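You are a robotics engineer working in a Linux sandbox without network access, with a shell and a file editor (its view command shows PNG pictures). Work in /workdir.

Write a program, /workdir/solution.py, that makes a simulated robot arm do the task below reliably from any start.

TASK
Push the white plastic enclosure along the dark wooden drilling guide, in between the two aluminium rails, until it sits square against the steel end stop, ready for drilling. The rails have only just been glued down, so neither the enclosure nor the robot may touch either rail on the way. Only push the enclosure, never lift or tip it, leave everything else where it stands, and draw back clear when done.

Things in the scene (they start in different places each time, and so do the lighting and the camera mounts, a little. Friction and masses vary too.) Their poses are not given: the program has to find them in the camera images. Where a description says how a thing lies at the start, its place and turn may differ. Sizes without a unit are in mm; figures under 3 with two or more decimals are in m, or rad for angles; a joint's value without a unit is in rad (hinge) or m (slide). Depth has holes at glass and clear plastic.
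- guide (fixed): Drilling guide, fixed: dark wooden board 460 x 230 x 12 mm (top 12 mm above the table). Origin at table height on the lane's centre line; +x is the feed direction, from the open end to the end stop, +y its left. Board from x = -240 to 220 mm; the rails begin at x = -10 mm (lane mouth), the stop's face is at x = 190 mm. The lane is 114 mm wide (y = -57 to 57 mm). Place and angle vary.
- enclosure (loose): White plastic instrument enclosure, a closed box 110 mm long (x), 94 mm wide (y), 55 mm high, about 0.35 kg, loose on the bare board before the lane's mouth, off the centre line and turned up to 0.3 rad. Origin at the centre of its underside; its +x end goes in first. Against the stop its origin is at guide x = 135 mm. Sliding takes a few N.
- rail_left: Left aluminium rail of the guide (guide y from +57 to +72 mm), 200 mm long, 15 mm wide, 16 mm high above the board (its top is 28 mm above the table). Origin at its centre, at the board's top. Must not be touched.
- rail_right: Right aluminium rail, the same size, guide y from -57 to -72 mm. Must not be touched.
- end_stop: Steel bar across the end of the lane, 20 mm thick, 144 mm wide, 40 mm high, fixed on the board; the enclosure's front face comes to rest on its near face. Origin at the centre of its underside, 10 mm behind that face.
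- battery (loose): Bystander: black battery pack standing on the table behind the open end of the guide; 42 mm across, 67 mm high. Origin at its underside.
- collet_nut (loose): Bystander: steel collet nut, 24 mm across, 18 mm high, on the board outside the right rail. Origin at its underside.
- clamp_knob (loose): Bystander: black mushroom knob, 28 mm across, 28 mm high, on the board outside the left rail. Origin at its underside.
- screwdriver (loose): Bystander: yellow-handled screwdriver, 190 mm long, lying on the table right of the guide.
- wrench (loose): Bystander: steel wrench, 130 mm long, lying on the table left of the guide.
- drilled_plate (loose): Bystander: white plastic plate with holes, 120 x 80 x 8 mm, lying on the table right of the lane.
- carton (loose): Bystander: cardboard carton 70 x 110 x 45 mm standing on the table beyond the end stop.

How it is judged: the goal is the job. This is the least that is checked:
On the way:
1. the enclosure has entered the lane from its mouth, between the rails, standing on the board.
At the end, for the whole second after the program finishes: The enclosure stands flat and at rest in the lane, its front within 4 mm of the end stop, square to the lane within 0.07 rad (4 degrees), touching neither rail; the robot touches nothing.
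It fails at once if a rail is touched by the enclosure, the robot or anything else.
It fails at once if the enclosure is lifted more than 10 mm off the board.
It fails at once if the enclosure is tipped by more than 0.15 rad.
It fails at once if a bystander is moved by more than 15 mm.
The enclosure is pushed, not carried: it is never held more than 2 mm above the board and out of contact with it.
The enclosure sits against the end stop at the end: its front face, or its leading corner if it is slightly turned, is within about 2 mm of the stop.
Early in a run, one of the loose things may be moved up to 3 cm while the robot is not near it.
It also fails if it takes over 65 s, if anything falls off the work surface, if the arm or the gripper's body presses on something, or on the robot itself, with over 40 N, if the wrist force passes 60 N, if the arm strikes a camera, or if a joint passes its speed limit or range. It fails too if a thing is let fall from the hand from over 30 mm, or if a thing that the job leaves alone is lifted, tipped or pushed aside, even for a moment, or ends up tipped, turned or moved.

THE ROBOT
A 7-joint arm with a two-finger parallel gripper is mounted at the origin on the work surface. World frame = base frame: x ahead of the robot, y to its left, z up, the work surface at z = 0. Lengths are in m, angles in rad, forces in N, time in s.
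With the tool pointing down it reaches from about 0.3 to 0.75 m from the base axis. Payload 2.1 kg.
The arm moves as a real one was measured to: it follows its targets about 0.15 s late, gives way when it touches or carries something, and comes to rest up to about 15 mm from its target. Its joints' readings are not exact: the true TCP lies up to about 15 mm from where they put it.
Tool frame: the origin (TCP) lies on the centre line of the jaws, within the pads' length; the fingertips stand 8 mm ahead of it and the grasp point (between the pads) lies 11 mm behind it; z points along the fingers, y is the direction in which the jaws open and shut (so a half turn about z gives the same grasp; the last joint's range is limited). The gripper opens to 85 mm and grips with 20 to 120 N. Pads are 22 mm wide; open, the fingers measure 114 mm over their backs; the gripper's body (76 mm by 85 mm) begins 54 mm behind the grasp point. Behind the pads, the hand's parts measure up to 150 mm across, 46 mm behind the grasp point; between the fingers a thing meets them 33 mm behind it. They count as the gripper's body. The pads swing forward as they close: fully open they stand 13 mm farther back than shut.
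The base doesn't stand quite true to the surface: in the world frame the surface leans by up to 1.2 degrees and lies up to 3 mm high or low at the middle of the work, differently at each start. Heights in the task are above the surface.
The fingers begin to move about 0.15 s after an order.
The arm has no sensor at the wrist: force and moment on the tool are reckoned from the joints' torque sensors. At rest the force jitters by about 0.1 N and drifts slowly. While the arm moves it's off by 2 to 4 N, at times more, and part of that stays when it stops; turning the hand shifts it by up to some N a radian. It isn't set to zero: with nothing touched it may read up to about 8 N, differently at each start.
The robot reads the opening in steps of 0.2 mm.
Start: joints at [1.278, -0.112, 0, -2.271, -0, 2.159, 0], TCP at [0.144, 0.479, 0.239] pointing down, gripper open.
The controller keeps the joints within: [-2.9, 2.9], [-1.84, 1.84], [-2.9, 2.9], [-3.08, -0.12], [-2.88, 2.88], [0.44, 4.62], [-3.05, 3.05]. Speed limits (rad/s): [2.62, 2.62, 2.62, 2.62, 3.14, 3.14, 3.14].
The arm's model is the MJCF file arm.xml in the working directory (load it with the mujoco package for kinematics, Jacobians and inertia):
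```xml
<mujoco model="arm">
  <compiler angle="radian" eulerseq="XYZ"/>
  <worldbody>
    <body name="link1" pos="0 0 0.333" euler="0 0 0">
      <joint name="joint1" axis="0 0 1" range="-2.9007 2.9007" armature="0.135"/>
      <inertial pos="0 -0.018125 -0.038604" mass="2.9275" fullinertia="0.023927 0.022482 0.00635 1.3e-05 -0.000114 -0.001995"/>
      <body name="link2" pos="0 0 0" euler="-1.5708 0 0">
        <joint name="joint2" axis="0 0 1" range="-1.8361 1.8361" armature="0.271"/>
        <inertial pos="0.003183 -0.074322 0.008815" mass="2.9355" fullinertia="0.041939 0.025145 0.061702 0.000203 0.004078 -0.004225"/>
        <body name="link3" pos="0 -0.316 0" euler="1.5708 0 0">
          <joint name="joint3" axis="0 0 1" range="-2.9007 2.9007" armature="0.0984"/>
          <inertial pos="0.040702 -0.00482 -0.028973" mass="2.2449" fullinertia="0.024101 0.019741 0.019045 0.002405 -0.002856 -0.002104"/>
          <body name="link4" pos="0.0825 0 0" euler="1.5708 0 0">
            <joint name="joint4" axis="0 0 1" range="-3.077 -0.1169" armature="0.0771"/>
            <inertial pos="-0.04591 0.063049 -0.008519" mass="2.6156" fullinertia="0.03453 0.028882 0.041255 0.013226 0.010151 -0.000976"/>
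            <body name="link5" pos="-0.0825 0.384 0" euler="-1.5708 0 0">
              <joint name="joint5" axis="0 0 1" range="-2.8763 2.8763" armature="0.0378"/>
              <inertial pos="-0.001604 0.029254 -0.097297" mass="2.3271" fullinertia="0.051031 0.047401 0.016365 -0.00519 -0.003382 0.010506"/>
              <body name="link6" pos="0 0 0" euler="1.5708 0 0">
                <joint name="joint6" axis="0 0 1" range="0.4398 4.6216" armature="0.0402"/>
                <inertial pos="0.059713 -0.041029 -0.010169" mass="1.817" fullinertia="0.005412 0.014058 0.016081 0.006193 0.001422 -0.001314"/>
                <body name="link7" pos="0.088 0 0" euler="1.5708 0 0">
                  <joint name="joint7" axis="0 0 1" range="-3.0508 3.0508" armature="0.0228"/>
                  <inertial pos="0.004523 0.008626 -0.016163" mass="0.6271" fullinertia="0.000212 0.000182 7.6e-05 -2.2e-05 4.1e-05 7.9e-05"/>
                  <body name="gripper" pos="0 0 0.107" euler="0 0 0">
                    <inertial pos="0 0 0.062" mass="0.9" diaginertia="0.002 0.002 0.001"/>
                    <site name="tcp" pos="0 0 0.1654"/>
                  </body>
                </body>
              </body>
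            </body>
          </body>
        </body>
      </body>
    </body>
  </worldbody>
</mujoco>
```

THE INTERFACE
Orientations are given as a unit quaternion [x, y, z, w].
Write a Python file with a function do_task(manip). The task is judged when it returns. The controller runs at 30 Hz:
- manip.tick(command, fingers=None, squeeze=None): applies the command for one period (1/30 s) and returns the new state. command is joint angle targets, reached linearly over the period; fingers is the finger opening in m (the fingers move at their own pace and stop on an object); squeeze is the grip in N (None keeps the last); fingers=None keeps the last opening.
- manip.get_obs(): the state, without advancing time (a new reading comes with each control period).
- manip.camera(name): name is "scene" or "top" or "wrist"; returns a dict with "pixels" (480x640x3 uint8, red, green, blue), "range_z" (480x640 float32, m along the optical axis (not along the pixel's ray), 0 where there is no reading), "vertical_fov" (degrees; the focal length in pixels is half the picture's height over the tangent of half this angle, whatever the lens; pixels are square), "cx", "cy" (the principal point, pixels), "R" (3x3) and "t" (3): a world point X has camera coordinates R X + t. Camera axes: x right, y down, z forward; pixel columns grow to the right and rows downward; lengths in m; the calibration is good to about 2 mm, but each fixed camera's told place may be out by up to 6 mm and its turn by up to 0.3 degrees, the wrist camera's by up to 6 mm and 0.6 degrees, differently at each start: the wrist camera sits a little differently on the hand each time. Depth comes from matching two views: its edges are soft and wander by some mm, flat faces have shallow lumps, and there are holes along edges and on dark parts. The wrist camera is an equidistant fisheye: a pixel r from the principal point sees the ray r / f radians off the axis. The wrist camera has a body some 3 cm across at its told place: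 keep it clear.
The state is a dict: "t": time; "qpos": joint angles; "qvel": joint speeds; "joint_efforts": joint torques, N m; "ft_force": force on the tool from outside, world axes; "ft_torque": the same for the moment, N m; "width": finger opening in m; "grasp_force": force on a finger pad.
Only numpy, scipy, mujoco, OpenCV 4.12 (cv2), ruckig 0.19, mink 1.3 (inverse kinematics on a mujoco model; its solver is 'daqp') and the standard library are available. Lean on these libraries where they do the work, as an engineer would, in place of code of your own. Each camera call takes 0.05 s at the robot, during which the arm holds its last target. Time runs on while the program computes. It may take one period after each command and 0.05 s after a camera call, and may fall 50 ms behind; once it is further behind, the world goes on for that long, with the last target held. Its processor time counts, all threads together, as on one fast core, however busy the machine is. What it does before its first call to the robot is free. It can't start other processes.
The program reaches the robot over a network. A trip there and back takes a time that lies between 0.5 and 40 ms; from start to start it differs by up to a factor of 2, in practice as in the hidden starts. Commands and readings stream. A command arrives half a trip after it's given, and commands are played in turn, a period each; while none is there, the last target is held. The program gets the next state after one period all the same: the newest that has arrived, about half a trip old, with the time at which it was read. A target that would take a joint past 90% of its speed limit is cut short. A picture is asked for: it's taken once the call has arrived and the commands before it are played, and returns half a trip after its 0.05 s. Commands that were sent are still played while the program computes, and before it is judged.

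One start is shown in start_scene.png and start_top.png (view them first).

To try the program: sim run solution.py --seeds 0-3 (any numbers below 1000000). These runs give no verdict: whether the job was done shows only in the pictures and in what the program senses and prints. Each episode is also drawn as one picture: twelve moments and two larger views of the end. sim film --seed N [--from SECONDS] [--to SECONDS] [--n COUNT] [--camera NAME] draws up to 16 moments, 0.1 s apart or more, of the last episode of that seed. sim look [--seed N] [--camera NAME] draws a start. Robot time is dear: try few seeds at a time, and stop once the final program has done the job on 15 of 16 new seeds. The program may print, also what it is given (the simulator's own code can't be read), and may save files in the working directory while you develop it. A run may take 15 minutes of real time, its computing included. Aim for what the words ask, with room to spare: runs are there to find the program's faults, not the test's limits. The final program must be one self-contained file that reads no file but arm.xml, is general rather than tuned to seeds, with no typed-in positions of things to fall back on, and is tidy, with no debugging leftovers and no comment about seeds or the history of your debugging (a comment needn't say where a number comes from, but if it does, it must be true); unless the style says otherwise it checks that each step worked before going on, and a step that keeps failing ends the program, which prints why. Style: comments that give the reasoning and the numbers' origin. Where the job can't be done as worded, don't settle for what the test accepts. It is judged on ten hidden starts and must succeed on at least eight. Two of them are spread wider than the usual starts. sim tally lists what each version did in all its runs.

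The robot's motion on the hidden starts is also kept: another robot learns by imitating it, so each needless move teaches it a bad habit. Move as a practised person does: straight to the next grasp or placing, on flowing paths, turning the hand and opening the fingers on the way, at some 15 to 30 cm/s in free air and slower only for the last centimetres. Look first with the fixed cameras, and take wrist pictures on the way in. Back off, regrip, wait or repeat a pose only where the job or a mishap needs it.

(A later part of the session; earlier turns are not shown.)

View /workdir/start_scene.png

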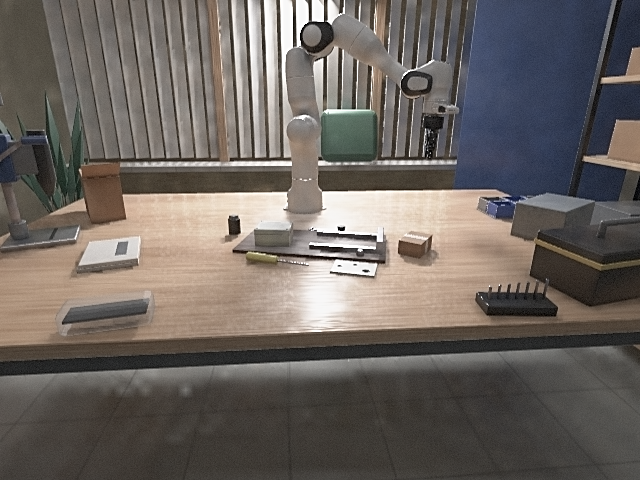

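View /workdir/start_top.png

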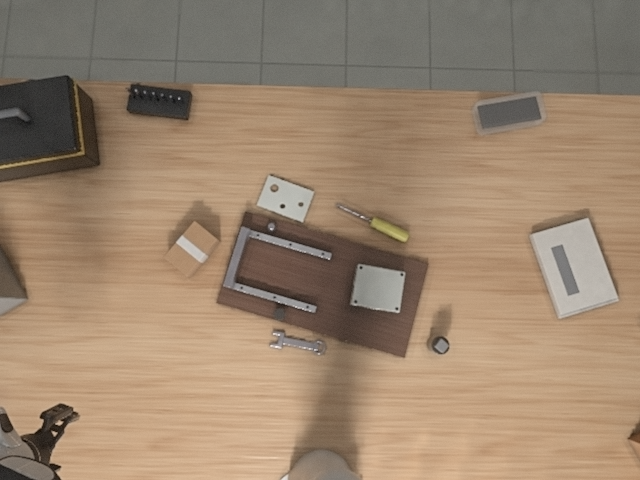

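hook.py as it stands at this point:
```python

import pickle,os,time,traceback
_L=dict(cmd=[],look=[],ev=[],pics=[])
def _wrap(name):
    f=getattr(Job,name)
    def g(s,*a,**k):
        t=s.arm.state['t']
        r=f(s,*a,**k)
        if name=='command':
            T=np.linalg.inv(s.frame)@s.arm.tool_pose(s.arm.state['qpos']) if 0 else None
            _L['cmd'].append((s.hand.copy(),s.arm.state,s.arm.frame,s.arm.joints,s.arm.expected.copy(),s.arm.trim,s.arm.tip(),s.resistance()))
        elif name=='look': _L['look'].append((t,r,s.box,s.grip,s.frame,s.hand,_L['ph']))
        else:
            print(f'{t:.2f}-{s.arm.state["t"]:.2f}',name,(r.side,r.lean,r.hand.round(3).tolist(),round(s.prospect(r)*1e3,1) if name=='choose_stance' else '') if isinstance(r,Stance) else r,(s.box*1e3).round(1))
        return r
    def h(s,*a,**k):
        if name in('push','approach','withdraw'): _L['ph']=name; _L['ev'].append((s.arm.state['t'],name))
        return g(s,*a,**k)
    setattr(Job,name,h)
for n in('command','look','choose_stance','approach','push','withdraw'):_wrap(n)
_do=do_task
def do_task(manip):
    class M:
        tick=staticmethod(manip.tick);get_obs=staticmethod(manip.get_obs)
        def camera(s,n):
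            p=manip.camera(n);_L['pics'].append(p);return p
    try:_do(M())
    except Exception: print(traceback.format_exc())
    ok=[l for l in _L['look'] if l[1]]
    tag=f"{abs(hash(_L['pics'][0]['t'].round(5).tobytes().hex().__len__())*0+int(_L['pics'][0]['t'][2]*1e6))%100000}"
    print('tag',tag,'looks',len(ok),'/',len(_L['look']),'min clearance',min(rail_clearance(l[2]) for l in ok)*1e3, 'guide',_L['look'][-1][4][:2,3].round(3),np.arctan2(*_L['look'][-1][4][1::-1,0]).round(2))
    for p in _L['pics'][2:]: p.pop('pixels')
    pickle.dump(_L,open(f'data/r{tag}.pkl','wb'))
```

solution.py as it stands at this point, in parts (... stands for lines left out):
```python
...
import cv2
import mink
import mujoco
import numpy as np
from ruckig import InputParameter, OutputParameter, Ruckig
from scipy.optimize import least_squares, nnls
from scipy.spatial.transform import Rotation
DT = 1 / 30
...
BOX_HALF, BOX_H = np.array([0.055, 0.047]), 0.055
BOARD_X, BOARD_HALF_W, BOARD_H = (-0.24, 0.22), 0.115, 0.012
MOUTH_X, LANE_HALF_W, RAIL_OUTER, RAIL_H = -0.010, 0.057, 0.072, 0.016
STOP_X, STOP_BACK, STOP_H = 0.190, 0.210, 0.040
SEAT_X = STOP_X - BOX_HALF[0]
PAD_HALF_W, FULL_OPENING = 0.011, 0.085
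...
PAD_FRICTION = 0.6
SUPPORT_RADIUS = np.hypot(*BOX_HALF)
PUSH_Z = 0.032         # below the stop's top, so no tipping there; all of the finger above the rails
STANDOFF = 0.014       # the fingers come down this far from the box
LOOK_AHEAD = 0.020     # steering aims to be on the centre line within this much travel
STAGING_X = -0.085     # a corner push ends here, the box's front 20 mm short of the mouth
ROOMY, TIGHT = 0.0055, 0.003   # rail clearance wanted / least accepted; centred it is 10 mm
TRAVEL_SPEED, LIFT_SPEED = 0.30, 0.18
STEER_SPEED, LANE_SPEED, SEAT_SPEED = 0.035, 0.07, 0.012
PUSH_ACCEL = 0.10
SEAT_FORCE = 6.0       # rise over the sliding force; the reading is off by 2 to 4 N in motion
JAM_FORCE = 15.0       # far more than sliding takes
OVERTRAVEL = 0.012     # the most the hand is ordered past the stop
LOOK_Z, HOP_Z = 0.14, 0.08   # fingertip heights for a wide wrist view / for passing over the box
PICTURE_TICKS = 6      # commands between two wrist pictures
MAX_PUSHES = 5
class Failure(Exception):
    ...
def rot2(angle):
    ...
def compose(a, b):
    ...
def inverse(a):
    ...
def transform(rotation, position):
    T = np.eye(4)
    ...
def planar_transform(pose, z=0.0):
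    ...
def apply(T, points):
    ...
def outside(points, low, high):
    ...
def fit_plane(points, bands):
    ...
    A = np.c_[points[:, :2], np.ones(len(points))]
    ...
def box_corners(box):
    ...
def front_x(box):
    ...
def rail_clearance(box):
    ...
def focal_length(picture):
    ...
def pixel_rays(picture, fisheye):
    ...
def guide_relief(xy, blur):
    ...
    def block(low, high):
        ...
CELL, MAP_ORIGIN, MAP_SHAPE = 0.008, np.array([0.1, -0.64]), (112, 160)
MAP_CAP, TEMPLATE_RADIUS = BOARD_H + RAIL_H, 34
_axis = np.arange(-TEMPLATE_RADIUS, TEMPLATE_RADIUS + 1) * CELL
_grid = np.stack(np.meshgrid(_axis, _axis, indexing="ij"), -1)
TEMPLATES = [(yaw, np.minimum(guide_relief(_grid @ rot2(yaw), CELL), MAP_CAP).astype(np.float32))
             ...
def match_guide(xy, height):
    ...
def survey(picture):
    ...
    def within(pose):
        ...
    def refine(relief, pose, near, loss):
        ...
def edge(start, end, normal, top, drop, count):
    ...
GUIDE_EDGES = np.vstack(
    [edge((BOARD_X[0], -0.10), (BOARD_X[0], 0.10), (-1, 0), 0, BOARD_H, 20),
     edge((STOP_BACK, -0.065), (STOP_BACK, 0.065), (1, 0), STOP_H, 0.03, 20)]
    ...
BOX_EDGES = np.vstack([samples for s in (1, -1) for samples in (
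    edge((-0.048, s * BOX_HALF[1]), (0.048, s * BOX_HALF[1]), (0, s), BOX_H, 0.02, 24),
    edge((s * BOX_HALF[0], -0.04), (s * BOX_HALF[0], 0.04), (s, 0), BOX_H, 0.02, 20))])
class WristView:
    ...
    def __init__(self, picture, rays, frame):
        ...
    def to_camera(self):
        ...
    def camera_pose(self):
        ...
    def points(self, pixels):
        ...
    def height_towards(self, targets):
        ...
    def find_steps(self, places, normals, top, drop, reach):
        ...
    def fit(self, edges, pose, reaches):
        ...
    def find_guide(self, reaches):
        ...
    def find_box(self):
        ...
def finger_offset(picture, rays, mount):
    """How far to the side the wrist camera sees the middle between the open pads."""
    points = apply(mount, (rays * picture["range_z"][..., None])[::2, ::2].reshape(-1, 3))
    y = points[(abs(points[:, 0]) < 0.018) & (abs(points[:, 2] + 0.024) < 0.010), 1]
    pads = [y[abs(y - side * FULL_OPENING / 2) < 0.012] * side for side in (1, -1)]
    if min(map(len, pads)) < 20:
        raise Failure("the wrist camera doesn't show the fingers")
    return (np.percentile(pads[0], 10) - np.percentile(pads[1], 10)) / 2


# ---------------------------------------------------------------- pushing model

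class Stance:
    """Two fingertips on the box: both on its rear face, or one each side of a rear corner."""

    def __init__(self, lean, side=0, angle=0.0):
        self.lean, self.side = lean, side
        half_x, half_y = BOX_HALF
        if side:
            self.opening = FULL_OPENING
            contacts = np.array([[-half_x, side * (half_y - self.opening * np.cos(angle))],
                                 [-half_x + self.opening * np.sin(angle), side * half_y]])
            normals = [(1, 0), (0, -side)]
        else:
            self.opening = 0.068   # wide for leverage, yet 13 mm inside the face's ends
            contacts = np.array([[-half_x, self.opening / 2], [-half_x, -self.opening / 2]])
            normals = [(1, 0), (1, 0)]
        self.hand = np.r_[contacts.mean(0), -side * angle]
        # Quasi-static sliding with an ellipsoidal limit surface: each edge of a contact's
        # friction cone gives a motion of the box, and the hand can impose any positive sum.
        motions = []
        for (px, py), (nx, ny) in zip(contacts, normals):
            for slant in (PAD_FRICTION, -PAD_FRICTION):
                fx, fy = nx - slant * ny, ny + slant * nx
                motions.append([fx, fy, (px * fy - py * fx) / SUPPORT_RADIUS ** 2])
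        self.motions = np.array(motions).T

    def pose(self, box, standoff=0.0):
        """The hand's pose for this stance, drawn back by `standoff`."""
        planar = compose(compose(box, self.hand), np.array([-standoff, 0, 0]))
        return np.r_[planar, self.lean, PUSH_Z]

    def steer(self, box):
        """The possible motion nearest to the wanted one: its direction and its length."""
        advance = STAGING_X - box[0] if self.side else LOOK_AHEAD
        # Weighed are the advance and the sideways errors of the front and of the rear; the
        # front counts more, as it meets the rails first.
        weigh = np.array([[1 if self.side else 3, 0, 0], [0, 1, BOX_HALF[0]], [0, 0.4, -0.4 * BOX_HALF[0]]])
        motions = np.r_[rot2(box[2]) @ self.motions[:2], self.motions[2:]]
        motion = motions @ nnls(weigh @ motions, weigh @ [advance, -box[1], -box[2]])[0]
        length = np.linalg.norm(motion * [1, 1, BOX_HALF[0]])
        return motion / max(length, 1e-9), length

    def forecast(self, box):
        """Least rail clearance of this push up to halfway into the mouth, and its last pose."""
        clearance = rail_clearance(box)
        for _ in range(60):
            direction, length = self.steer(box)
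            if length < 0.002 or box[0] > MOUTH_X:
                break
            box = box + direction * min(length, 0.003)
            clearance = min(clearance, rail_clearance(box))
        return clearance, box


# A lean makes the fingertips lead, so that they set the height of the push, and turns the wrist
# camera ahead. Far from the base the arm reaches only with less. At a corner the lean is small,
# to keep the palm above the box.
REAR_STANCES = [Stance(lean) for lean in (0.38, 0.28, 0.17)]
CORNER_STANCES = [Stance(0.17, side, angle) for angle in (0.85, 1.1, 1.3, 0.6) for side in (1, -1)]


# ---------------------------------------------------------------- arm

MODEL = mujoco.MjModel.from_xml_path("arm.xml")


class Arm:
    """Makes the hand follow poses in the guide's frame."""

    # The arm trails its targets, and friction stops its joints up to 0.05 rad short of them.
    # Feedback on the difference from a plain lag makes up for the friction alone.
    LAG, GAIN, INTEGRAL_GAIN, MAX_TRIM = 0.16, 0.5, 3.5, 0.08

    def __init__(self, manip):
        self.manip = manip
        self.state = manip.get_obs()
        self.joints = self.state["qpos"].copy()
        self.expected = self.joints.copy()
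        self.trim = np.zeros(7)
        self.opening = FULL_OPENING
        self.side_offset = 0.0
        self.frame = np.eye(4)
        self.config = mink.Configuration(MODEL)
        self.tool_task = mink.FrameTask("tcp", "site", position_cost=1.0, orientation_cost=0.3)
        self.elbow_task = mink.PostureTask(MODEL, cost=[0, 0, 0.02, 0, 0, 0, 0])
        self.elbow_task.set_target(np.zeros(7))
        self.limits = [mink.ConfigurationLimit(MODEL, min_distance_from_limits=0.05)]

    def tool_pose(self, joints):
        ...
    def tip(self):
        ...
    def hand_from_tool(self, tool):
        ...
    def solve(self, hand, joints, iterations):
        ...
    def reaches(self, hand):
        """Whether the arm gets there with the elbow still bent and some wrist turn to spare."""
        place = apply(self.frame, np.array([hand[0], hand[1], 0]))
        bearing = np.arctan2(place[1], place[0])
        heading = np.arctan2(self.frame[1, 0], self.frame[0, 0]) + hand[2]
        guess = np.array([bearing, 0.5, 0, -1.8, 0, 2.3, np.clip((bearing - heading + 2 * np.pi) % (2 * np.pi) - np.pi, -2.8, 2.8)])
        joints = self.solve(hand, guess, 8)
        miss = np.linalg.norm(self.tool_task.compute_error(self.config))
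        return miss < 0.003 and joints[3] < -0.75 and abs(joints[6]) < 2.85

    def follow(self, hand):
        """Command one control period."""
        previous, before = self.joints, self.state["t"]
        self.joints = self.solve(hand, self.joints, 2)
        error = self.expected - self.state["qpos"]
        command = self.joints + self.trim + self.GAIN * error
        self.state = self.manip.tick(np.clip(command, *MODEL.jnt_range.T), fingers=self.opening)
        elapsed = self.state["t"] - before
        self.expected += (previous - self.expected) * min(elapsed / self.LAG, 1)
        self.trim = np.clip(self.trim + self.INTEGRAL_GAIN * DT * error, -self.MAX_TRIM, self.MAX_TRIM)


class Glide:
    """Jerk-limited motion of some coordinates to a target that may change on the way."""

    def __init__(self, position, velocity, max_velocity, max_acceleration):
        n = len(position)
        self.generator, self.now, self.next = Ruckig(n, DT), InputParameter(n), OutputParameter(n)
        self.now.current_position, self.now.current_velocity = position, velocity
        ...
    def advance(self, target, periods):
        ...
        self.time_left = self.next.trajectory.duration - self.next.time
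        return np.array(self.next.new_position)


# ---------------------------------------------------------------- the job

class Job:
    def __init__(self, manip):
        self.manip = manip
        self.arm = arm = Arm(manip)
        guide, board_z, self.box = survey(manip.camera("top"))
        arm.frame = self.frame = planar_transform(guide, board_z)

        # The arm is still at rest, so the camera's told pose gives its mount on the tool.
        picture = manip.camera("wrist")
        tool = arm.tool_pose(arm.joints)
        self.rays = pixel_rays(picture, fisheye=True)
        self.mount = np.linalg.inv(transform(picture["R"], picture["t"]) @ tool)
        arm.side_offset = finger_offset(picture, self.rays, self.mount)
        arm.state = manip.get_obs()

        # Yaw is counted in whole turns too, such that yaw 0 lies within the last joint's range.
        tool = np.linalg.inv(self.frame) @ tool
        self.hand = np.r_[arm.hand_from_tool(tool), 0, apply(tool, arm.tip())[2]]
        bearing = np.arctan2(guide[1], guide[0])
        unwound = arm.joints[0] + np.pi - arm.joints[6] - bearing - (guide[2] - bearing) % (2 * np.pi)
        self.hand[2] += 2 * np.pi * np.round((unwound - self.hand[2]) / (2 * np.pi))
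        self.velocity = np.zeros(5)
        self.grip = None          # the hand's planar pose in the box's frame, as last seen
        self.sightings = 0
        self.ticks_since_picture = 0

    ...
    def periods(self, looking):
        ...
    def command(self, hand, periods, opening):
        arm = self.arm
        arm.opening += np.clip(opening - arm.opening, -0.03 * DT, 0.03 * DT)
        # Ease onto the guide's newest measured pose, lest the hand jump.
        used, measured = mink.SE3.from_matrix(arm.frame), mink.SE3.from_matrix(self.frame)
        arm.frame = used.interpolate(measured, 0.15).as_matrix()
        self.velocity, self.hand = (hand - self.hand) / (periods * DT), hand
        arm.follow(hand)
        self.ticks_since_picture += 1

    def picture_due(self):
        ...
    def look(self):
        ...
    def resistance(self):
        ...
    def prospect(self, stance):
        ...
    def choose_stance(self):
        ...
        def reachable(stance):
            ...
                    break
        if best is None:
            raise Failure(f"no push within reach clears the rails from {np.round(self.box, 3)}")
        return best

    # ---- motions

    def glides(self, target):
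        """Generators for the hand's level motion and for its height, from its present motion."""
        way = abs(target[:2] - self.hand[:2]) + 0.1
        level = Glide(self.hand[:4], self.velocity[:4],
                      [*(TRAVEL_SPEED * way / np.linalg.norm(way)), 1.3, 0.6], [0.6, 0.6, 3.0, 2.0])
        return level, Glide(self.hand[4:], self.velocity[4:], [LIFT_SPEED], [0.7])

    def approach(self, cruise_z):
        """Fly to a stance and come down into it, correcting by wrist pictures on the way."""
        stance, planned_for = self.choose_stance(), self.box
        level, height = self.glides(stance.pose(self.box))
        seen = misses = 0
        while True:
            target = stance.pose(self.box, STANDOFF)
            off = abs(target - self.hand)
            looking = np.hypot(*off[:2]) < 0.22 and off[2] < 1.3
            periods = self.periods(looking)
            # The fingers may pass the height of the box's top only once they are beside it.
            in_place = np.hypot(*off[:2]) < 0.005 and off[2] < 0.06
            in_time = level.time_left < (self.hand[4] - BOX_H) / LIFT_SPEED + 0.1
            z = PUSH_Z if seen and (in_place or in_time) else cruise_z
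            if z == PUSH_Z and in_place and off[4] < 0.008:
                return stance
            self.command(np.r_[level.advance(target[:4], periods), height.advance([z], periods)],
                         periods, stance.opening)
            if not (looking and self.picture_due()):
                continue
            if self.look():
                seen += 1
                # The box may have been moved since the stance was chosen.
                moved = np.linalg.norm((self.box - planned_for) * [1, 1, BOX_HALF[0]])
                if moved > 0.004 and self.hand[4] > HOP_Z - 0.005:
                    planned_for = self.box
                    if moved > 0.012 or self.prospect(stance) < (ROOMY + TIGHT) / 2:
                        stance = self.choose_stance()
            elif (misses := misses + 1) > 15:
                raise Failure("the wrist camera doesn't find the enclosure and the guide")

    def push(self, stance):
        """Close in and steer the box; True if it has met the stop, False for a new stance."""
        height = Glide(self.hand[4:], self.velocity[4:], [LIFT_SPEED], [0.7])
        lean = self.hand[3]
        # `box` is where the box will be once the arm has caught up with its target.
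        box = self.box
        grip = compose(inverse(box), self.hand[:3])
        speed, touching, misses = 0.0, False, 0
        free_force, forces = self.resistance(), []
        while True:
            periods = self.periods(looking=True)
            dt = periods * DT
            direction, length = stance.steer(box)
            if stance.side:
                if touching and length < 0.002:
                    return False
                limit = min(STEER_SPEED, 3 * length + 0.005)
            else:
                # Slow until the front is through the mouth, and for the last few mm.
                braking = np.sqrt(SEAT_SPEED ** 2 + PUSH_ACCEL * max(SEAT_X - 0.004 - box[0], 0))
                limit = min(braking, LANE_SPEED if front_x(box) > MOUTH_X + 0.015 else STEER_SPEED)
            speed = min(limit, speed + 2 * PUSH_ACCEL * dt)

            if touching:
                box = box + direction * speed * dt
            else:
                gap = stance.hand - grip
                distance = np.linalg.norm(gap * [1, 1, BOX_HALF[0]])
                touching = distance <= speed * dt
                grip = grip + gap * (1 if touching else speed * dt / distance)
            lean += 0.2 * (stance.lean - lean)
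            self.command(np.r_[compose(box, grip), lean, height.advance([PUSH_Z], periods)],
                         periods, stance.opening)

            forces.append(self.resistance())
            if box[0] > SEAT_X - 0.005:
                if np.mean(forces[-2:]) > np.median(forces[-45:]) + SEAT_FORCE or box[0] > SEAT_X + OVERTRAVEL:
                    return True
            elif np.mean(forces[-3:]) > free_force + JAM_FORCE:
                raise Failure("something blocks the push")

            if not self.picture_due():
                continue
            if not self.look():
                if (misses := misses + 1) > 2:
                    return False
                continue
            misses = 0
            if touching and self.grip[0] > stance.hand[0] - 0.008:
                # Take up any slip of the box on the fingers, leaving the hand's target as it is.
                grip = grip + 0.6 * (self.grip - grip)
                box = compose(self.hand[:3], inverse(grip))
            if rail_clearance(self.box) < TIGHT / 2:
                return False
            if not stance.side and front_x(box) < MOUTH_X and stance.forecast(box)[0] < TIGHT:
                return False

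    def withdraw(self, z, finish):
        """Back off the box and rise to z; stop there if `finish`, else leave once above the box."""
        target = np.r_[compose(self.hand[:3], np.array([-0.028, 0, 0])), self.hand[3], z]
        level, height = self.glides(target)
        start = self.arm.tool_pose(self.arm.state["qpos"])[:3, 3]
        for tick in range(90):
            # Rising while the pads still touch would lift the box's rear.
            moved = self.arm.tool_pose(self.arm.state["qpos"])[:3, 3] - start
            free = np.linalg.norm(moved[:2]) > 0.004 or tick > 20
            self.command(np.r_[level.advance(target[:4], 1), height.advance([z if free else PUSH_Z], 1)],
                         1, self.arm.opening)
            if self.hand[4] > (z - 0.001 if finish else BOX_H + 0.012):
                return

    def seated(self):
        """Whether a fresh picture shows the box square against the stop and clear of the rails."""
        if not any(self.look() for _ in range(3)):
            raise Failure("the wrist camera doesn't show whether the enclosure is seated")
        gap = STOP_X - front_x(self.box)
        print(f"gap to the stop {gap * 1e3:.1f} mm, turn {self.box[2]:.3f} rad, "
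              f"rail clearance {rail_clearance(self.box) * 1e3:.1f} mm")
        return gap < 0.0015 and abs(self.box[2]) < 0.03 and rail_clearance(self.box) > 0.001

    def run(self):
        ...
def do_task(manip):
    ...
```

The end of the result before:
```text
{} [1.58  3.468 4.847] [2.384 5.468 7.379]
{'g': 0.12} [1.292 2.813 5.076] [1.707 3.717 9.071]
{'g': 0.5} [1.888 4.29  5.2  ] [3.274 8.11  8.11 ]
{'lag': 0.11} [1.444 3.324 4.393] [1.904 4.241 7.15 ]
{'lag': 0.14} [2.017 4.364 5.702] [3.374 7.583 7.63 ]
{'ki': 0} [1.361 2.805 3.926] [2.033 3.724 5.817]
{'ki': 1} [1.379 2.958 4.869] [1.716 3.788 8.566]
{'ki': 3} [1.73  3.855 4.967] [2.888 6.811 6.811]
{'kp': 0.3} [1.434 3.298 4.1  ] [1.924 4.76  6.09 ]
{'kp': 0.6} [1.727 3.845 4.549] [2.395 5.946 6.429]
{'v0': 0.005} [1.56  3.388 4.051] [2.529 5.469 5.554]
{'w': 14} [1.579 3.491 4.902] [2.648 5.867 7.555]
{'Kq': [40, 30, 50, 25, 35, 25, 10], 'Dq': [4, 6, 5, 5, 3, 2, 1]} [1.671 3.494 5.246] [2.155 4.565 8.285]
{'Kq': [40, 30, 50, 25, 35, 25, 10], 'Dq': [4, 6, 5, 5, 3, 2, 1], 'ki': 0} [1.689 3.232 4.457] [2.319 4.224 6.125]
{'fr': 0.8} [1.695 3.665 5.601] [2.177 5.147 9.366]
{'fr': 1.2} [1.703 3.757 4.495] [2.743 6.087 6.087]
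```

```bash
cd /workdir; python - <<'E'
s=open('solution.py').read()
def R(a,b):
    global s
    assert s.count(a)==1,a
    s=s.replace(a,b)
a=s.index('    # The arm trails its targets');b=s.index('    def __init__(self, manip):\n        self.manip = manip\n        self.state')
s=s[:a]+'''    # The arm acts as if pulled to its targets by damped springs, on the joints and on the flange
    # (along, then about its axes), against joint friction. Left alone, that takes it as far off
    # a path as the lane has room. The figures are fitted to logged motions.
    JOINT_STIFFNESS = np.array([37, 17, 93, 18, 60, 26, 16])
    JOINT_DAMPING = np.array([5.7, 4.6, 5.5, 4.5, 6.2, 2.8, 2.0])
    JOINT_FRICTION = np.array([1.1, 0.85, 1.15, 0.95, 1.55, 0.7, 0.65])
    FLANGE_STIFFNESS, FLANGE_DAMPING = np.repeat([660, 18], 3), np.repeat([29, 2.6], 3)
    DELAY = 0.11       # from the smoothed path to the reading that shows it
    SMOOTHING = 22.0   # rad/s, corner of the critically damped filter on the joint path

'''+s[b:]
R('''        self.expected = self.joints.copy()
''','''        self.path, self.path_velocity = self.joints.copy(), np.zeros(7)
''')
R('''        self.config = mink''','''        self.data = mujoco.MjData(MODEL)
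        self.config = mink''')
a=s.index('    def follow(self, hand)');b=s.index('class Glide')
s=s[:a]+'''    def lead(self, acceleration):
        """How far the targets must run ahead of the path for the springs to drive it."""
        data, velocity = self.data, self.path_velocity
        data.qpos[:] = self.path
        mujoco.mj_forward(MODEL, data)
        J, torque = np.zeros((6, 7)), np.zeros(7)
        mujoco.mj_jacBody(MODEL, data, J[:3], J[3:], MODEL.body("gripper").id)
        mujoco.mj_mulM(MODEL, data, torque, acceleration)
        torque += (self.JOINT_DAMPING * velocity + J.T * self.FLANGE_DAMPING @ J @ velocity
                   + self.JOINT_FRICTION * np.tanh(velocity / 0.008))
        return np.linalg.solve(np.diag(self.JOINT_STIFFNESS) + J.T * self.FLANGE_STIFFNESS @ J, torque)

    def follow(self, hand, periods):
        """Send one command, which covers so many periods of the path."""
        self.joints = self.solve(hand, self.joints, 2)
        before, w = self.path_velocity, self.SMOOTHING
        for _ in range(periods):
            self.path_velocity = (self.path_velocity + w * w * DT * (self.joints - self.path)) / (1 + w * DT) ** 2
            self.path = self.path + self.path_velocity * DT
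        # A slow integrator takes out what the model misses. It fades out above 0.15 rad/s,
        # where the error shows the delay's uncertainty more than anything else.
        error = self.path - self.DELAY * self.path_velocity - self.state["qpos"]
        fade = 1 + self.path_velocity @ self.path_velocity / 0.15 ** 2
        self.trim = np.clip(self.trim + 2.0 * DT * error / fade, -0.06, 0.06)
        command = self.path + self.trim + self.lead((self.path_velocity - before) / (periods * DT))
        self.state = self.manip.tick(np.clip(command, *MODEL.jnt_range.T), fingers=self.opening)


'''+s[b:]
R('arm.follow(hand)','arm.follow(hand, periods)')
R('''        guess = np.array([bearing, 0.5, 0, -1.8, 0, 2.3, np.clip((bearing - heading + 2 * np.pi) % (2 * np.pi) - np.pi, -2.8, 2.8)])
        joints = self.solve(hand, guess, 8)''','''        wrist = np.clip((bearing - heading) % (2 * np.pi) - np.pi, -2.8, 2.8)
        joints = self.solve(hand, np.array([bearing, 0.5, 0, -1.8, 0, 2.3, wrist]), 8)''')
R('''        self.grip = None ''','''        self.height = Glide(self.hand[4:], [0], [LIFT_SPEED], [0.6])
        self.grip = None ''')
a=s.index('    def glides(');b=s.index('    def approach(')
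s=s[:a]+'''    def level_glide(self, target):
        """A generator for the hand's x, y, yaw and lean, from its present motion."""
        way = abs(target[:2] - self.hand[:2]) + 0.1
        return Glide(self.hand[:4], self.velocity[:4],
                     [*(TRAVEL_SPEED * way / np.linalg.norm(way)), 1.3, 0.6], [0.5, 0.5, 3.0, 2.0])

'''+s[b:]
R('level, height = self.glides(stance.pose(self.box))','level = self.level_glide(stance.pose(self.box))')
R('level, height = self.glides(target)','level = self.level_glide(target)')
R('''        height = Glide(self.hand[4:], self.velocity[4:], [LIFT_SPEED], [0.7])
''','')
s=s.replace(' height.advance',' self.height.advance')
R('''            looking = np.hypot(*off[:2]) < 0.22 and off[2] < 1.3
''','''            distance = np.hypot(*off[:2])
            looking = distance < 0.14 and off[2] < 1.3
''')
R('in_place = np.hypot(*off[:2]) <','in_place = distance <')
R('''            z = PUSH_Z if seen and (in_place or in_time) else cruise_z
            if z == PUSH_Z and in_place and off[4] < 0.008:
                return stance
''','''            if seen and in_place and off[4] < 0.008:
                return stance
            glide_slope = cruise_z + 0.12 * max(distance - 0.14, 0)
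            z = PUSH_Z if seen and (in_place or in_time) else glide_slope
''')
R('''        target = np.r_[compose(self.hand[:3], np.array([-0.028, 0, 0])), self.hand[3], z]
''','''        # The full lean brings the stop into the wrist camera's view.
        back, lean = (0.04, REAR_STANCES[0].lean) if finish else (0.02, self.hand[3])
        target = np.r_[compose(self.hand[:3], np.array([-back, 0, 0])), lean, z]
''')
R('gap < 0.0015','gap < 0.001')
open('solution.py','w').write(s)
h=open('hook.py').read()
h=h.replace('s.arm.expected.copy()','s.arm.path-.08*s.arm.path_velocity').replace('s.resistance()))','s.resistance(),_L["u"]))')
h=h.replace('tick=staticmethod(manip.tick);get_obs=staticmethod(manip.get_obs)','get_obs=staticmethod(manip.get_obs)\n        def tick(s,u,**k): _L["u"]=u;return manip.tick(u,**k)')
h=h.replace("    for p in _L['pics'][2:]","""    _L['end']=manip.camera('top');g,bz,_b=survey(_L['pics'][0])
    for p in(_L['pics'][0],_L['end']):
        P=((pixel_rays(p,False)*p['range_z'][...,None]).reshape(-1,3)-p['t'])@p['R'];P=apply(np.linalg.inv(planar_transform(g,bz)),P)
        P=P[(P[:,0]<-.24)&(P[:,0]>-.38)&(abs(P[:,1])<.2)&(abs(P[:,2]-.05)<.012)];print('battery',(np.median(P,0)*1e3).round() if len(P) else None,end=' ')
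    print('min z',min(c[0][4] for c in _L['cmd']))
    for p in _L['pics'][2:]""")
open('hook.py','w').write(h)
E
cat solution.py hook.py > dev.py; sim run dev.py --seeds 4-7
```

```text
seed 4: ran (13.55 s, 0.33 s of it while the program computed)
  peaks (forces smoothed over 0.04 s; joint_speed as a share of its limit): {'wrist_N': 11.64, 'joint_speed': 0.36}
  printed:
    0.26-0.26 choose_stance (0, 0.38, [-0.055, 0.0, 0.0], np.float64(7.8)) [-123.2  -10.  -187. ]
    0.26-3.94 approach (0, 0.38, [-0.055, 0.0, 0.0], '') [-123.5   -8.5 -195.6]
    3.94-10.48 push True [135.7   1.9   1.2]
    10.48-11.95 withdraw None [135.7   1.9   1.2]
    gap to the stop -0.3 mm, turn -0.001 rad, rail clearance 8.1 mm
    done: the enclosure sits against the stop
    tag 21579 looks 30 / 31 min clearance 7.837752037941479 guide [ 0.584 -0.071] 1.23
    battery [-284.   10.   48.] battery [-284.    9.   49.] min z 0.03199999999999992
seed 5: ran (16.37 s, 0.31 s of it while the program computed)
  peaks (forces smoothed over 0.04 s; joint_speed as a share of its limit): {'wrist_N': 10.91, 'joint_speed': 0.32}
  printed:
    0.23-0.23 choose_stance (-1, 0.17, [-0.023, -0.019, 0.85], np.float64(10.0)) [-136.2   -9.3 -275.9]
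    0.23-3.48 approach (-1, 0.17, [-0.023, -0.019, 0.85], '') [-134.1   -7.8 -273.3]
    3.48-5.47 push False [-88.3  -1.8 -19.4]
    5.47-6.37 withdraw None [-88.3  -1.8 -19.4]
    6.37-6.37 choose_stance (0, 0.38, [-0.055, 0.0, 0.0], np.float64(9.2)) [-88.3  -1.8 -19.4]
    6.37-7.97 approach (0, 0.38, [-0.055, 0.0, 0.0], '') [-85.7  -1.   -8. ]
    7.97-13.33 push True [135.8   1.5   2.5]
    13.33-14.77 withdraw None [135.8   1.5   2.5]
    gap to the stop 0.1 mm, turn 0.001 rad, rail clearance 8.8 mm
    done: the enclosure sits against the stop
    tag 6416 looks 40 / 41 min clearance 8.344712436374135 guide [0.5  0.08] 1.38
    battery [-309.   70.   46.] battery [-309.   69.   47.] min z 0.03200000000000002
seed 6: ran (13.76 s, 0.38 s of it while the program computed)
  peaks (forces smoothed over 0.04 s; joint_speed as a share of its limit): {'wrist_N': 13.54, 'joint_speed': 0.35}
  printed:
    0.28-0.28 choose_stance (0, 0.38, [-0.055, 0.0, 0.0], np.float64(9.8)) [-117.7    7.7  -73.8]
    2.77-2.77 choose_stance (0, 0.38, [-0.055, 0.0, 0.0], np.float64(9.9)) [-132.3    9.3  -92.9]
    3.04-3.04 choose_stance (0, 0.38, [-0.055, 0.0, 0.0], np.float64(9.7)) [-116.     9.6  -97.1]
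    0.28-3.98 approach (0, 0.38, [-0.055, 0.0, 0.0], '') [-116.     9.6 -102.4]
    3.98-10.64 push True [136.3   1.6  -1.5]
    10.64-12.11 withdraw None [136.3   1.6  -1.5]
    gap to the stop -0.7 mm, turn -0.004 rad, rail clearance 8.7 mm
    done: the enclosure sits against the stop
    tag 22162 looks 31 / 32 min clearance 7.516294197993864 guide [0.508 0.044] 1.46
    battery [-292.  -52.   50.] battery [-290.  -51.   49.] min z 0.0319999999999999
seed 7: ran (16.9 s, 0.18 s of it while the program computed)
  peaks (forces smoothed over 0.04 s; joint_speed as a share of its limit): {'wrist_N': 8.81, 'joint_speed': 0.69}
  printed:
    0.19-0.19 choose_stance (1, 0.17, [-0.023, 0.019, -0.85], np.float64(9.9)) [-129.1   25.1  172.4]
    0.19-4.03 approach (1, 0.17, [-0.023, 0.019, -0.85], '') [-129.6   26.3  196.9]
    4.03-6.09 push False [-92.    4.5  28.2]
    6.09-6.96 withdraw None [-92.    4.5  28.2]
    6.96-6.96 choose_stance (0, 0.38, [-0.055, 0.0, 0.0], np.float64(8.6)) [-92.    4.5  28.2]
    6.96-8.42 approach (0, 0.38, [-0.055, 0.0, 0.0], '') [-86.1   1.6  -4. ]
    8.42-13.91 push True [135.5   0.9  -5.2]
    13.91-15.38 withdraw None [135.5   0.9  -5.2]
    gap to the stop -0.6 mm, turn 0.001 rad, rail clearance 9.0 mm
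    done: the enclosure sits against the stop
    tag 88313 looks 40 / 41 min clearance 7.947793848985856 guide [0.606 0.092] 1.35
    battery [-288.   -4.   46.] battery [-287.   -1.   46.] min z 0.03199999999999998
seed 4 drawn, picture: /workdir/pics/film_13_4.png
seed 5 drawn, picture: /workdir/pics/film_13_5.png
seed 6 drawn, picture: /workdir/pics/film_13_6.png
seed 7 drawn, picture: /workdir/pics/film_13_7.png
4 run
```

```bash
cd /workdir; python an.py -v 22162 88313 21579 6416 | head -74 | cut -c1-150
```

View /workdir/a.png

```text
2.51 appr 0 box [-117.7    7.7  -73.8] grip None cl 49.8 G [493.8  51.   16.3] tgt [-93.   84.9 451.8 298.  141.2]
2.77 appr 1 box [-132.3    9.3  -92.9] grip [  1.6  75.9 453.5] cl 63.4 G [510.   58.8  24.8] tgt [-153.4   44.6  124.6  334.5  140. ]
3.04 appr 1 box [-116.     9.6  -97.1] grip [-43.9  28.8 155.5] cl 47.1 G [507.3  40.4  23.1] tgt [-185.4   15.4  -58.2  359.1  127.1]
3.31 appr 1 box [-116.1    9.6 -100. ] grip [-62.9  -0.   33.9] cl 47.1 G [507.1  40.   22.4] tgt [-196.3   14.   -82.2  370.1   83.3]
3.58 appr 1 box [-115.9    9.5 -105. ] grip [-74.   -1.6  21.9] cl 46.8 G [506.5  40.3  21.9] tgt [-185.3   16.1  -97.5  378.5   63.1]
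3.84 appr 1 box [-116.     9.6 -102.4] grip [-65.7   0.3   5.5] cl 46.9 G [506.4  40.7  22.1] tgt [-184.5   16.7 -105.   380.    49.8]
4.11 push 1 box [-115.6    9.5 -100.1] grip [-69.2   0.3  -2.7] cl 46.6 G [506.2  41.1  21.9] tgt [-181.1   16.3 -102.8  380.    32.1]
4.38 push 1 box [-115.1    9.5 -100.1] grip [-62.9  -0.5   2.7] cl 46.1 G [506.4  41.   22. ] tgt [-171.8   15.4 -102.5  380.    32. ]
4.64 push 1 box [-114.7    9.1  -99.3] grip [-54.7  -0.4   4.4] cl 45.8 G [506.2  41.2  22.2] tgt [-164.6   11.   -74.   380.    32. ]
4.91 push 1 box [-111.9    7.3  -58.6] grip [-54.4  -1.7  -4.5] cl 44.6 G [506.4  41.7  22.3] tgt [-155.9    6.9  -45.7  380.    32. ]
5.17 push 1 box [-101.5    4.9  -34.5] grip [-54.5  -1.8  -5.7] cl 35.6 G [506.2  41.7  22.6] tgt [-146.8    3.9  -29.1  380.    32. ]
5.44 push 1 box [-91.1   3.  -23.5] grip [-54.4  -2.   -0.9] cl 26.3 G [506.4  41.9  22.8] tgt [-137.6    1.8  -19.6  380.    32. ]
5.71 push 1 box [-80.1   1.5 -18.1] grip [-54.4  -1.9  -1.5] cl 17.2 G [506.6  41.7  23. ] tgt [-128.4    0.4  -12.9  380.    32. ]
5.97 push 1 box [-71.4   1.  -10.9] grip [-54.4  -1.8  -4.6] cl 11.3 G [506.6  42.6  23.2] tgt [-119.    -0.5   -8.6  380.    32. ]
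6.24 push 1 box [-61.3   0.8  -7. ] grip [-54.3  -1.9  -2. ] cl 9.5 G [506.7  42.2  23.4] tgt [-109.7   -1.    -6.6  380.    32. ]
6.51 push 1 box [-50.6   1.8  -2.5] grip [-54.2  -1.9  -1.3] cl 8.3 G [506.7  42.2  23.6] tgt [-98.8  -1.4  -4.8 380.   32. ]
6.78 push 1 box [-38.2   2.2  -0.5] grip [-54.1  -1.6  -4. ] cl 7.8 G [506.9  43.1  23.9] tgt [-80.3  -1.7  -2.9 380.   32. ]
7.04 push 1 box [-19.2   1.8  -3.1] grip [-54.2  -1.9   1.4] cl 8.2 G [507.   43.3  24.2] tgt [-61.6  -1.7  -3.  380.   32. ]
7.31 push 1 box [-0.3  1.3  2.3] grip [-54.3  -1.7  -1.9] cl 8.5 G [507.   43.3  24.7] tgt [-42.9  -1.8  -1.3 380.   32. ]
7.58 push 1 box [17.6  0.8  1.6] grip [-54.3  -1.7  -2.4] cl 9.1 G [507.2  44.3  25. ] tgt [-24.3  -1.7  -1.3 380.   32. ]
7.84 push 1 box [36.3  0.5 -3.2] grip [-54.3  -1.9   0.9] cl 9.4 G [507.3  44.5  25.4] tgt [ -5.6  -1.7  -1.7 380.   32. ]
8.11 push 1 box [55.4  0.5  0.9] grip [-54.4  -1.9  -0.6] cl 9.5 G [507.3  45.2  25.7] tgt [ 13.1  -1.8  -0.8 380.   32. ]
8.38 push 1 box [73.9  0.6  2.7] grip [-54.3  -1.8  -2.3] cl 9.2 G [507.2  45.2  26. ] tgt [ 31.7  -1.8  -0.6 380.   32. ]
8.64 push 1 box [92.9  0.2  4.2] grip [-54.4  -1.7  -3.4] cl 9.6 G [507.   45.3  26.3] tgt [ 48.4  -1.8  -1.2 380.   32. ]
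8.91 push 1 box [108.4   0.1   2.4] grip [-54.2  -1.7  -2.2] cl 9.8 G [507.   45.3  26.5] tgt [ 61.5  -1.8  -1.9 380.   32. ]
9.18 push 1 box [119.4   0.3  -0.1] grip [-54.3  -1.8  -1.6] cl 9.7 G [507.1  46.3  26.7] tgt [ 70.9  -1.8  -2.1 380.   32. ]
9.44 push 1 box [127.7   0.5  -0.7] grip [-54.3  -1.8  -0.8] cl 9.4 G [507.1  46.3  26.7] tgt [ 76.6  -1.8  -2.1 380.   32. ]
9.71 push 1 box [132.6   1.3   2.1] grip [-54.4  -1.7  -2.2] cl 8.6 G [507.1  46.3  26.7] tgt [ 79.8  -1.8  -2.  380.   32. ]
9.97 push 1 box [135.4   2.1   3.3] grip [-54.3  -1.8  -1.7] cl 7.8 G [507.1  46.3  26.8] tgt [ 83.   -1.8  -1.9 380.   32. ]
10.24 push 1 box [135.8   2.1   7.5] grip [-54.   -1.5  -7.1] cl 7.5 G [507.2  46.3  26.8] tgt [ 86.2  -1.8  -1.9 380.   32. ]
10.51 push 1 box [136.3   1.6  -1.5] grip [-54.1  -2.   -0.2] cl 8.3 G [507.1  46.3  26.8] tgt [ 89.4  -1.7  -2.4 380.   32. ]
12.11 with 1 box [135.5   1.1  -4. ] grip [-78.7  -6.   -0.5] cl 8.7 G [508.1  44.4  26.9] tgt [ 50.6  -1.7  -2.3 380.  139.4]
2.79 appr 0 box [-129.1   25.1  172.4] grip None cl 67.8 G [594.1  96.7  15.2] tgt [-80.6 140.3   2.6 131.8 140.8]
3.05 appr 1 box [-129.7   27.8  193.1] grip [  57.2   98.1 -287.7] cl 68.1 G [606.8  94.9  28.1] tgt [-118.8   98.3 -344.   145.5  140. ]
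3.31 appr 1 box [-129.1   26.7  197.1] grip [  12.6   64.6 -630.2] cl 67.7 G [607.3  93.9  26.6] tgt [-146.8   67.  -611.6  155.4  136. ]
3.58 appr 1 box [-129.2   26.2  190.5] grip [ -12.8   43.3 -837.6] cl 67.9 G [607.2  93.4  25.8] tgt [-161.5   54.1 -671.8  164.5  109.8]
3.84 appr 1 box [-129.6   26.3  196.9] grip [ -30.    31.4 -857.4] cl 68.3 G [606.8  93.7  24.9] tgt [-166.5   49.1 -658.1  169.3   62.1]
4.10 push 1 box [-128.9   26.1  195.3] grip [ -30.9   28.6 -844.5] cl 67.7 G [606.6  93.7  24.5] tgt [-165.8   47.9 -653.6  170.    33.1]
4.36 push 1 box [-129.    25.9  189.4] grip [ -29.7   26.1 -837.3] cl 67.7 G [606.2  94.4  24.3] tgt [-158.5   42.3 -653.2  170.    32. ]
4.62 push 1 box [-129.8   26.4  193. ] grip [ -23.3   18.7 -842.8] cl 68.4 G [606.2  94.6  24.3] tgt [-150.7   38.  -674.8  170.    32. ]
4.88 push 1 box [-123.3   22.9  164.9] grip [ -23.    18.3 -843.8] cl 62.4 G [606.3  94.7  24.5] tgt [-142.4   34.2 -708.7  170.    32. ]
5.14 push 1 box [-114.7   18.3  131.7] grip [ -23.    18.4 -846.3] cl 53.8 G [606.2  94.6  24.7] tgt [-134.    30.4 -742.1  170.    32. ]
5.40 push 1 box [-107.8   13.4  110.4] grip [ -22.3   18.8 -855.8] cl 47.0 G [606.6  95.1  24.9] tgt [-125.6   26.5 -775.8  170.    32. ]
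5.66 push 1 box [-100.     9.    70.2] grip [ -22.5   18.6 -852.7] cl 38.1 G [606.6  95.6  25.1] tgt [-117.    22.8 -811.8  170.    32. ]
5.92 push 1 box [-92.    4.5  28.2] grip [ -22.5   18.5 -848.9] cl 28.6 G [606.6  95.9  25.3] tgt [-110.7   20.  -838.9  170.    32. ]
6.99 appr 1 box [-85.6   1.7  -2.1] grip [ -36.9   32.  -842.6] cl 22.1 G [607.1  95.6  25.6] tgt [-122.5   34.  -843.6  170.8   76.1]
7.25 appr 1 box [-85.5   2.    0.2] grip [ -38.3   29.7 -833.7] cl 22.0 G [607.   94.8  25.7] tgt [-130.    26.5 -732.9  216.8   80. ]
7.51 appr 1 box [-86.    2.1  -1.9] grip [ -45.3   20.7 -663.6] cl 22.4 G [606.7  93.8  25.1] tgt [-138.3   18.2 -427.7  274.1   80. ]
7.77 appr 1 box [-85.6   1.9   2.1] grip [ -52.    11.6 -336.6] cl 22.1 G [605.6  91.6  23.9] tgt [-146.9   10.  -119.4  331.7   80. ]
8.03 appr 1 box [-85.5   2.    0.8] grip [-61.5   1.7 -59.2] cl 22.0 G [604.7  90.2  22.6] tgt [-154.2    2.1    0.1  378.7   78.1]
8.29 appr 1 box [-86.1   1.6  -4. ] grip [-67.   -2.9   5.2] cl 22.6 G [604.2  90.4  21.9] tgt [-154.5    2.     0.8  380.    49.6]
8.55 push 1 box [-84.7   1.8  -3.3] grip [-68.4  -2.6   1.8] cl 21.2 G [604.   90.7  21.8] tgt [-151.3    1.9   -2.5  380.    32. ]
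8.81 push 1 box [-84.2   1.9  -1.6] grip [-63.   -2.6  -1.5] cl 20.8 G [603.8  90.9  21.9] tgt [-141.9    1.8   -3.9  380.    32. ]
9.07 push 1 box [-84.1   1.9  -2.6] grip [-55.5  -0.8  -1. ] cl 20.6 G [604.1  91.3  22. ] tgt [-134.1    1.3   -2.8  380.    32. ]
9.34 push 1 box [-76.4   1.9   4. ] grip [-55.6  -0.6  -7.4] cl 14.0 G [604.   90.9  22.2] tgt [-124.8    0.6   -1.9  380.    32. ]
9.60 push 1 box [-66.9   1.8   4.2] grip [-55.6  -0.8  -6.2] cl 8.2 G [604.1  91.7  22.5] tgt [-115.5    0.1   -3.   380.    32. ]
9.86 push 1 box [-57.5   1.6   2.3] grip [-55.6  -0.6  -7. ] cl 8.2 G [604.1  91.8  22.7] tgt [-106.2   -0.2   -4.   380.    32. ]
10.12 push 1 box [-47.    1.8   0.4] grip [-55.6  -0.9  -5.8] cl 8.2 G [604.1  91.4  23. ] tgt [-92.3  -0.4  -5.3 380.   32. ]
10.39 push 1 box [-30.9  -1.2  -0.3] grip [-55.5  -0.6  -6.6] cl 8.8 G [604.2  92.4  23.3] tgt [-73.6  -0.6  -5.8 380.   32. ]
10.65 push 1 box [-12.4  -2.   -1.2] grip [-55.5  -0.7  -4.6] cl 7.9 G [604.2  92.4  23.7] tgt [-54.9  -0.7  -6.2 380.   32. ]
10.91 push 1 box [ 6.2 -1.5 -3.7] grip [-55.5  -0.7  -4.3] cl 8.3 G [604.4  93.5  24.1] tgt [-36.3  -0.7  -5.6 380.   32. ]
11.17 push 1 box [25.6 -1.  -2.4] grip [-55.4  -0.7  -6. ] cl 8.8 G [604.3  93.   24.5] tgt [-17.6  -0.7  -5.1 380.   32. ]
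11.43 push 1 box [43.9 -0.7  3.9] grip [-55.6  -0.6  -9. ] cl 9.1 G [604.4  94.1  24.8] tgt [  1.1  -0.7  -5.3 380.   32. ]
11.69 push 1 box [62.  -0.3  2.4] grip [-55.5  -0.7  -6.7] cl 9.6 G [604.4  94.4  25.2] tgt [ 19.7  -0.6  -6.8 380.   32. ]
11.95 push 1 box [81.7 -0.1  1.9] grip [-55.6  -0.6  -6.8] cl 9.8 G [604.3  94.4  25.5] tgt [ 38.   -0.7  -6.9 380.   32. ]
12.21 push 1 box [99.5  0.   3.1] grip [-55.5  -0.5  -7.7] cl 9.8 G [604.3  94.4  25.8] tgt [ 53.2  -0.7  -6.9 380.   32. ]
12.47 push 1 box [112.5   0.4  -1.8] grip [-55.5  -0.8  -6.2] cl 9.5 G [604.9  95.8  26. ] tgt [ 64.7  -0.6  -7.1 380.   32. ]
12.74 push 1 box [123.3   0.6   2.4] grip [-55.6  -0.6  -8.3] cl 9.2 G [604.7  95.8  26.1] tgt [ 72.5  -0.6  -7.  380.   32. ]
13.00 push 1 box [130.7   0.6  -0.3] grip [-55.4  -0.6  -7.1] cl 9.3 G [604.9  95.8  26.2] tgt [ 76.6  -0.6  -7.1 380.   32. ]
13.26 push 1 box [134.4   1.   -0.6] grip [-55.5  -0.7  -5.6] cl 9.0 G [604.7  95.8  26.2] tgt [ 79.8  -0.6  -7.1 380.   32. ]
13.52 push 1 box [135.4   0.9  -4.4] grip [-55.4  -0.8  -4. ] cl 8.9 G [604.7  95.8  26.2] tgt [ 83.   -0.6  -7.  380.   32. ]
13.78 push 1 box [135.5   0.9  -5.2] grip [-55.2  -0.9  -2.6] cl 8.8 G [604.6  95.9  26.4] tgt [ 86.2  -0.7  -6.7 380.   32. ]
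15.38 with 1 box [135.6   0.9   1. ] grip [-82.9  -2.5  -7.5] cl 9.0 G [605.7  92.5  26.5] tgt [ 47.4  -0.4  -6.5 380.  139.4]
2.79 appr 0 box [-123.2  -10.  -187. ] grip None cl 59.2 G [568.8 -65.9  11.2] tgt [-110.3   85.5  302.   308.7  141.2]
Exception ignored on flushing sys.stdout:
BrokenPipeError: [Errno 32] Broken pipe
```

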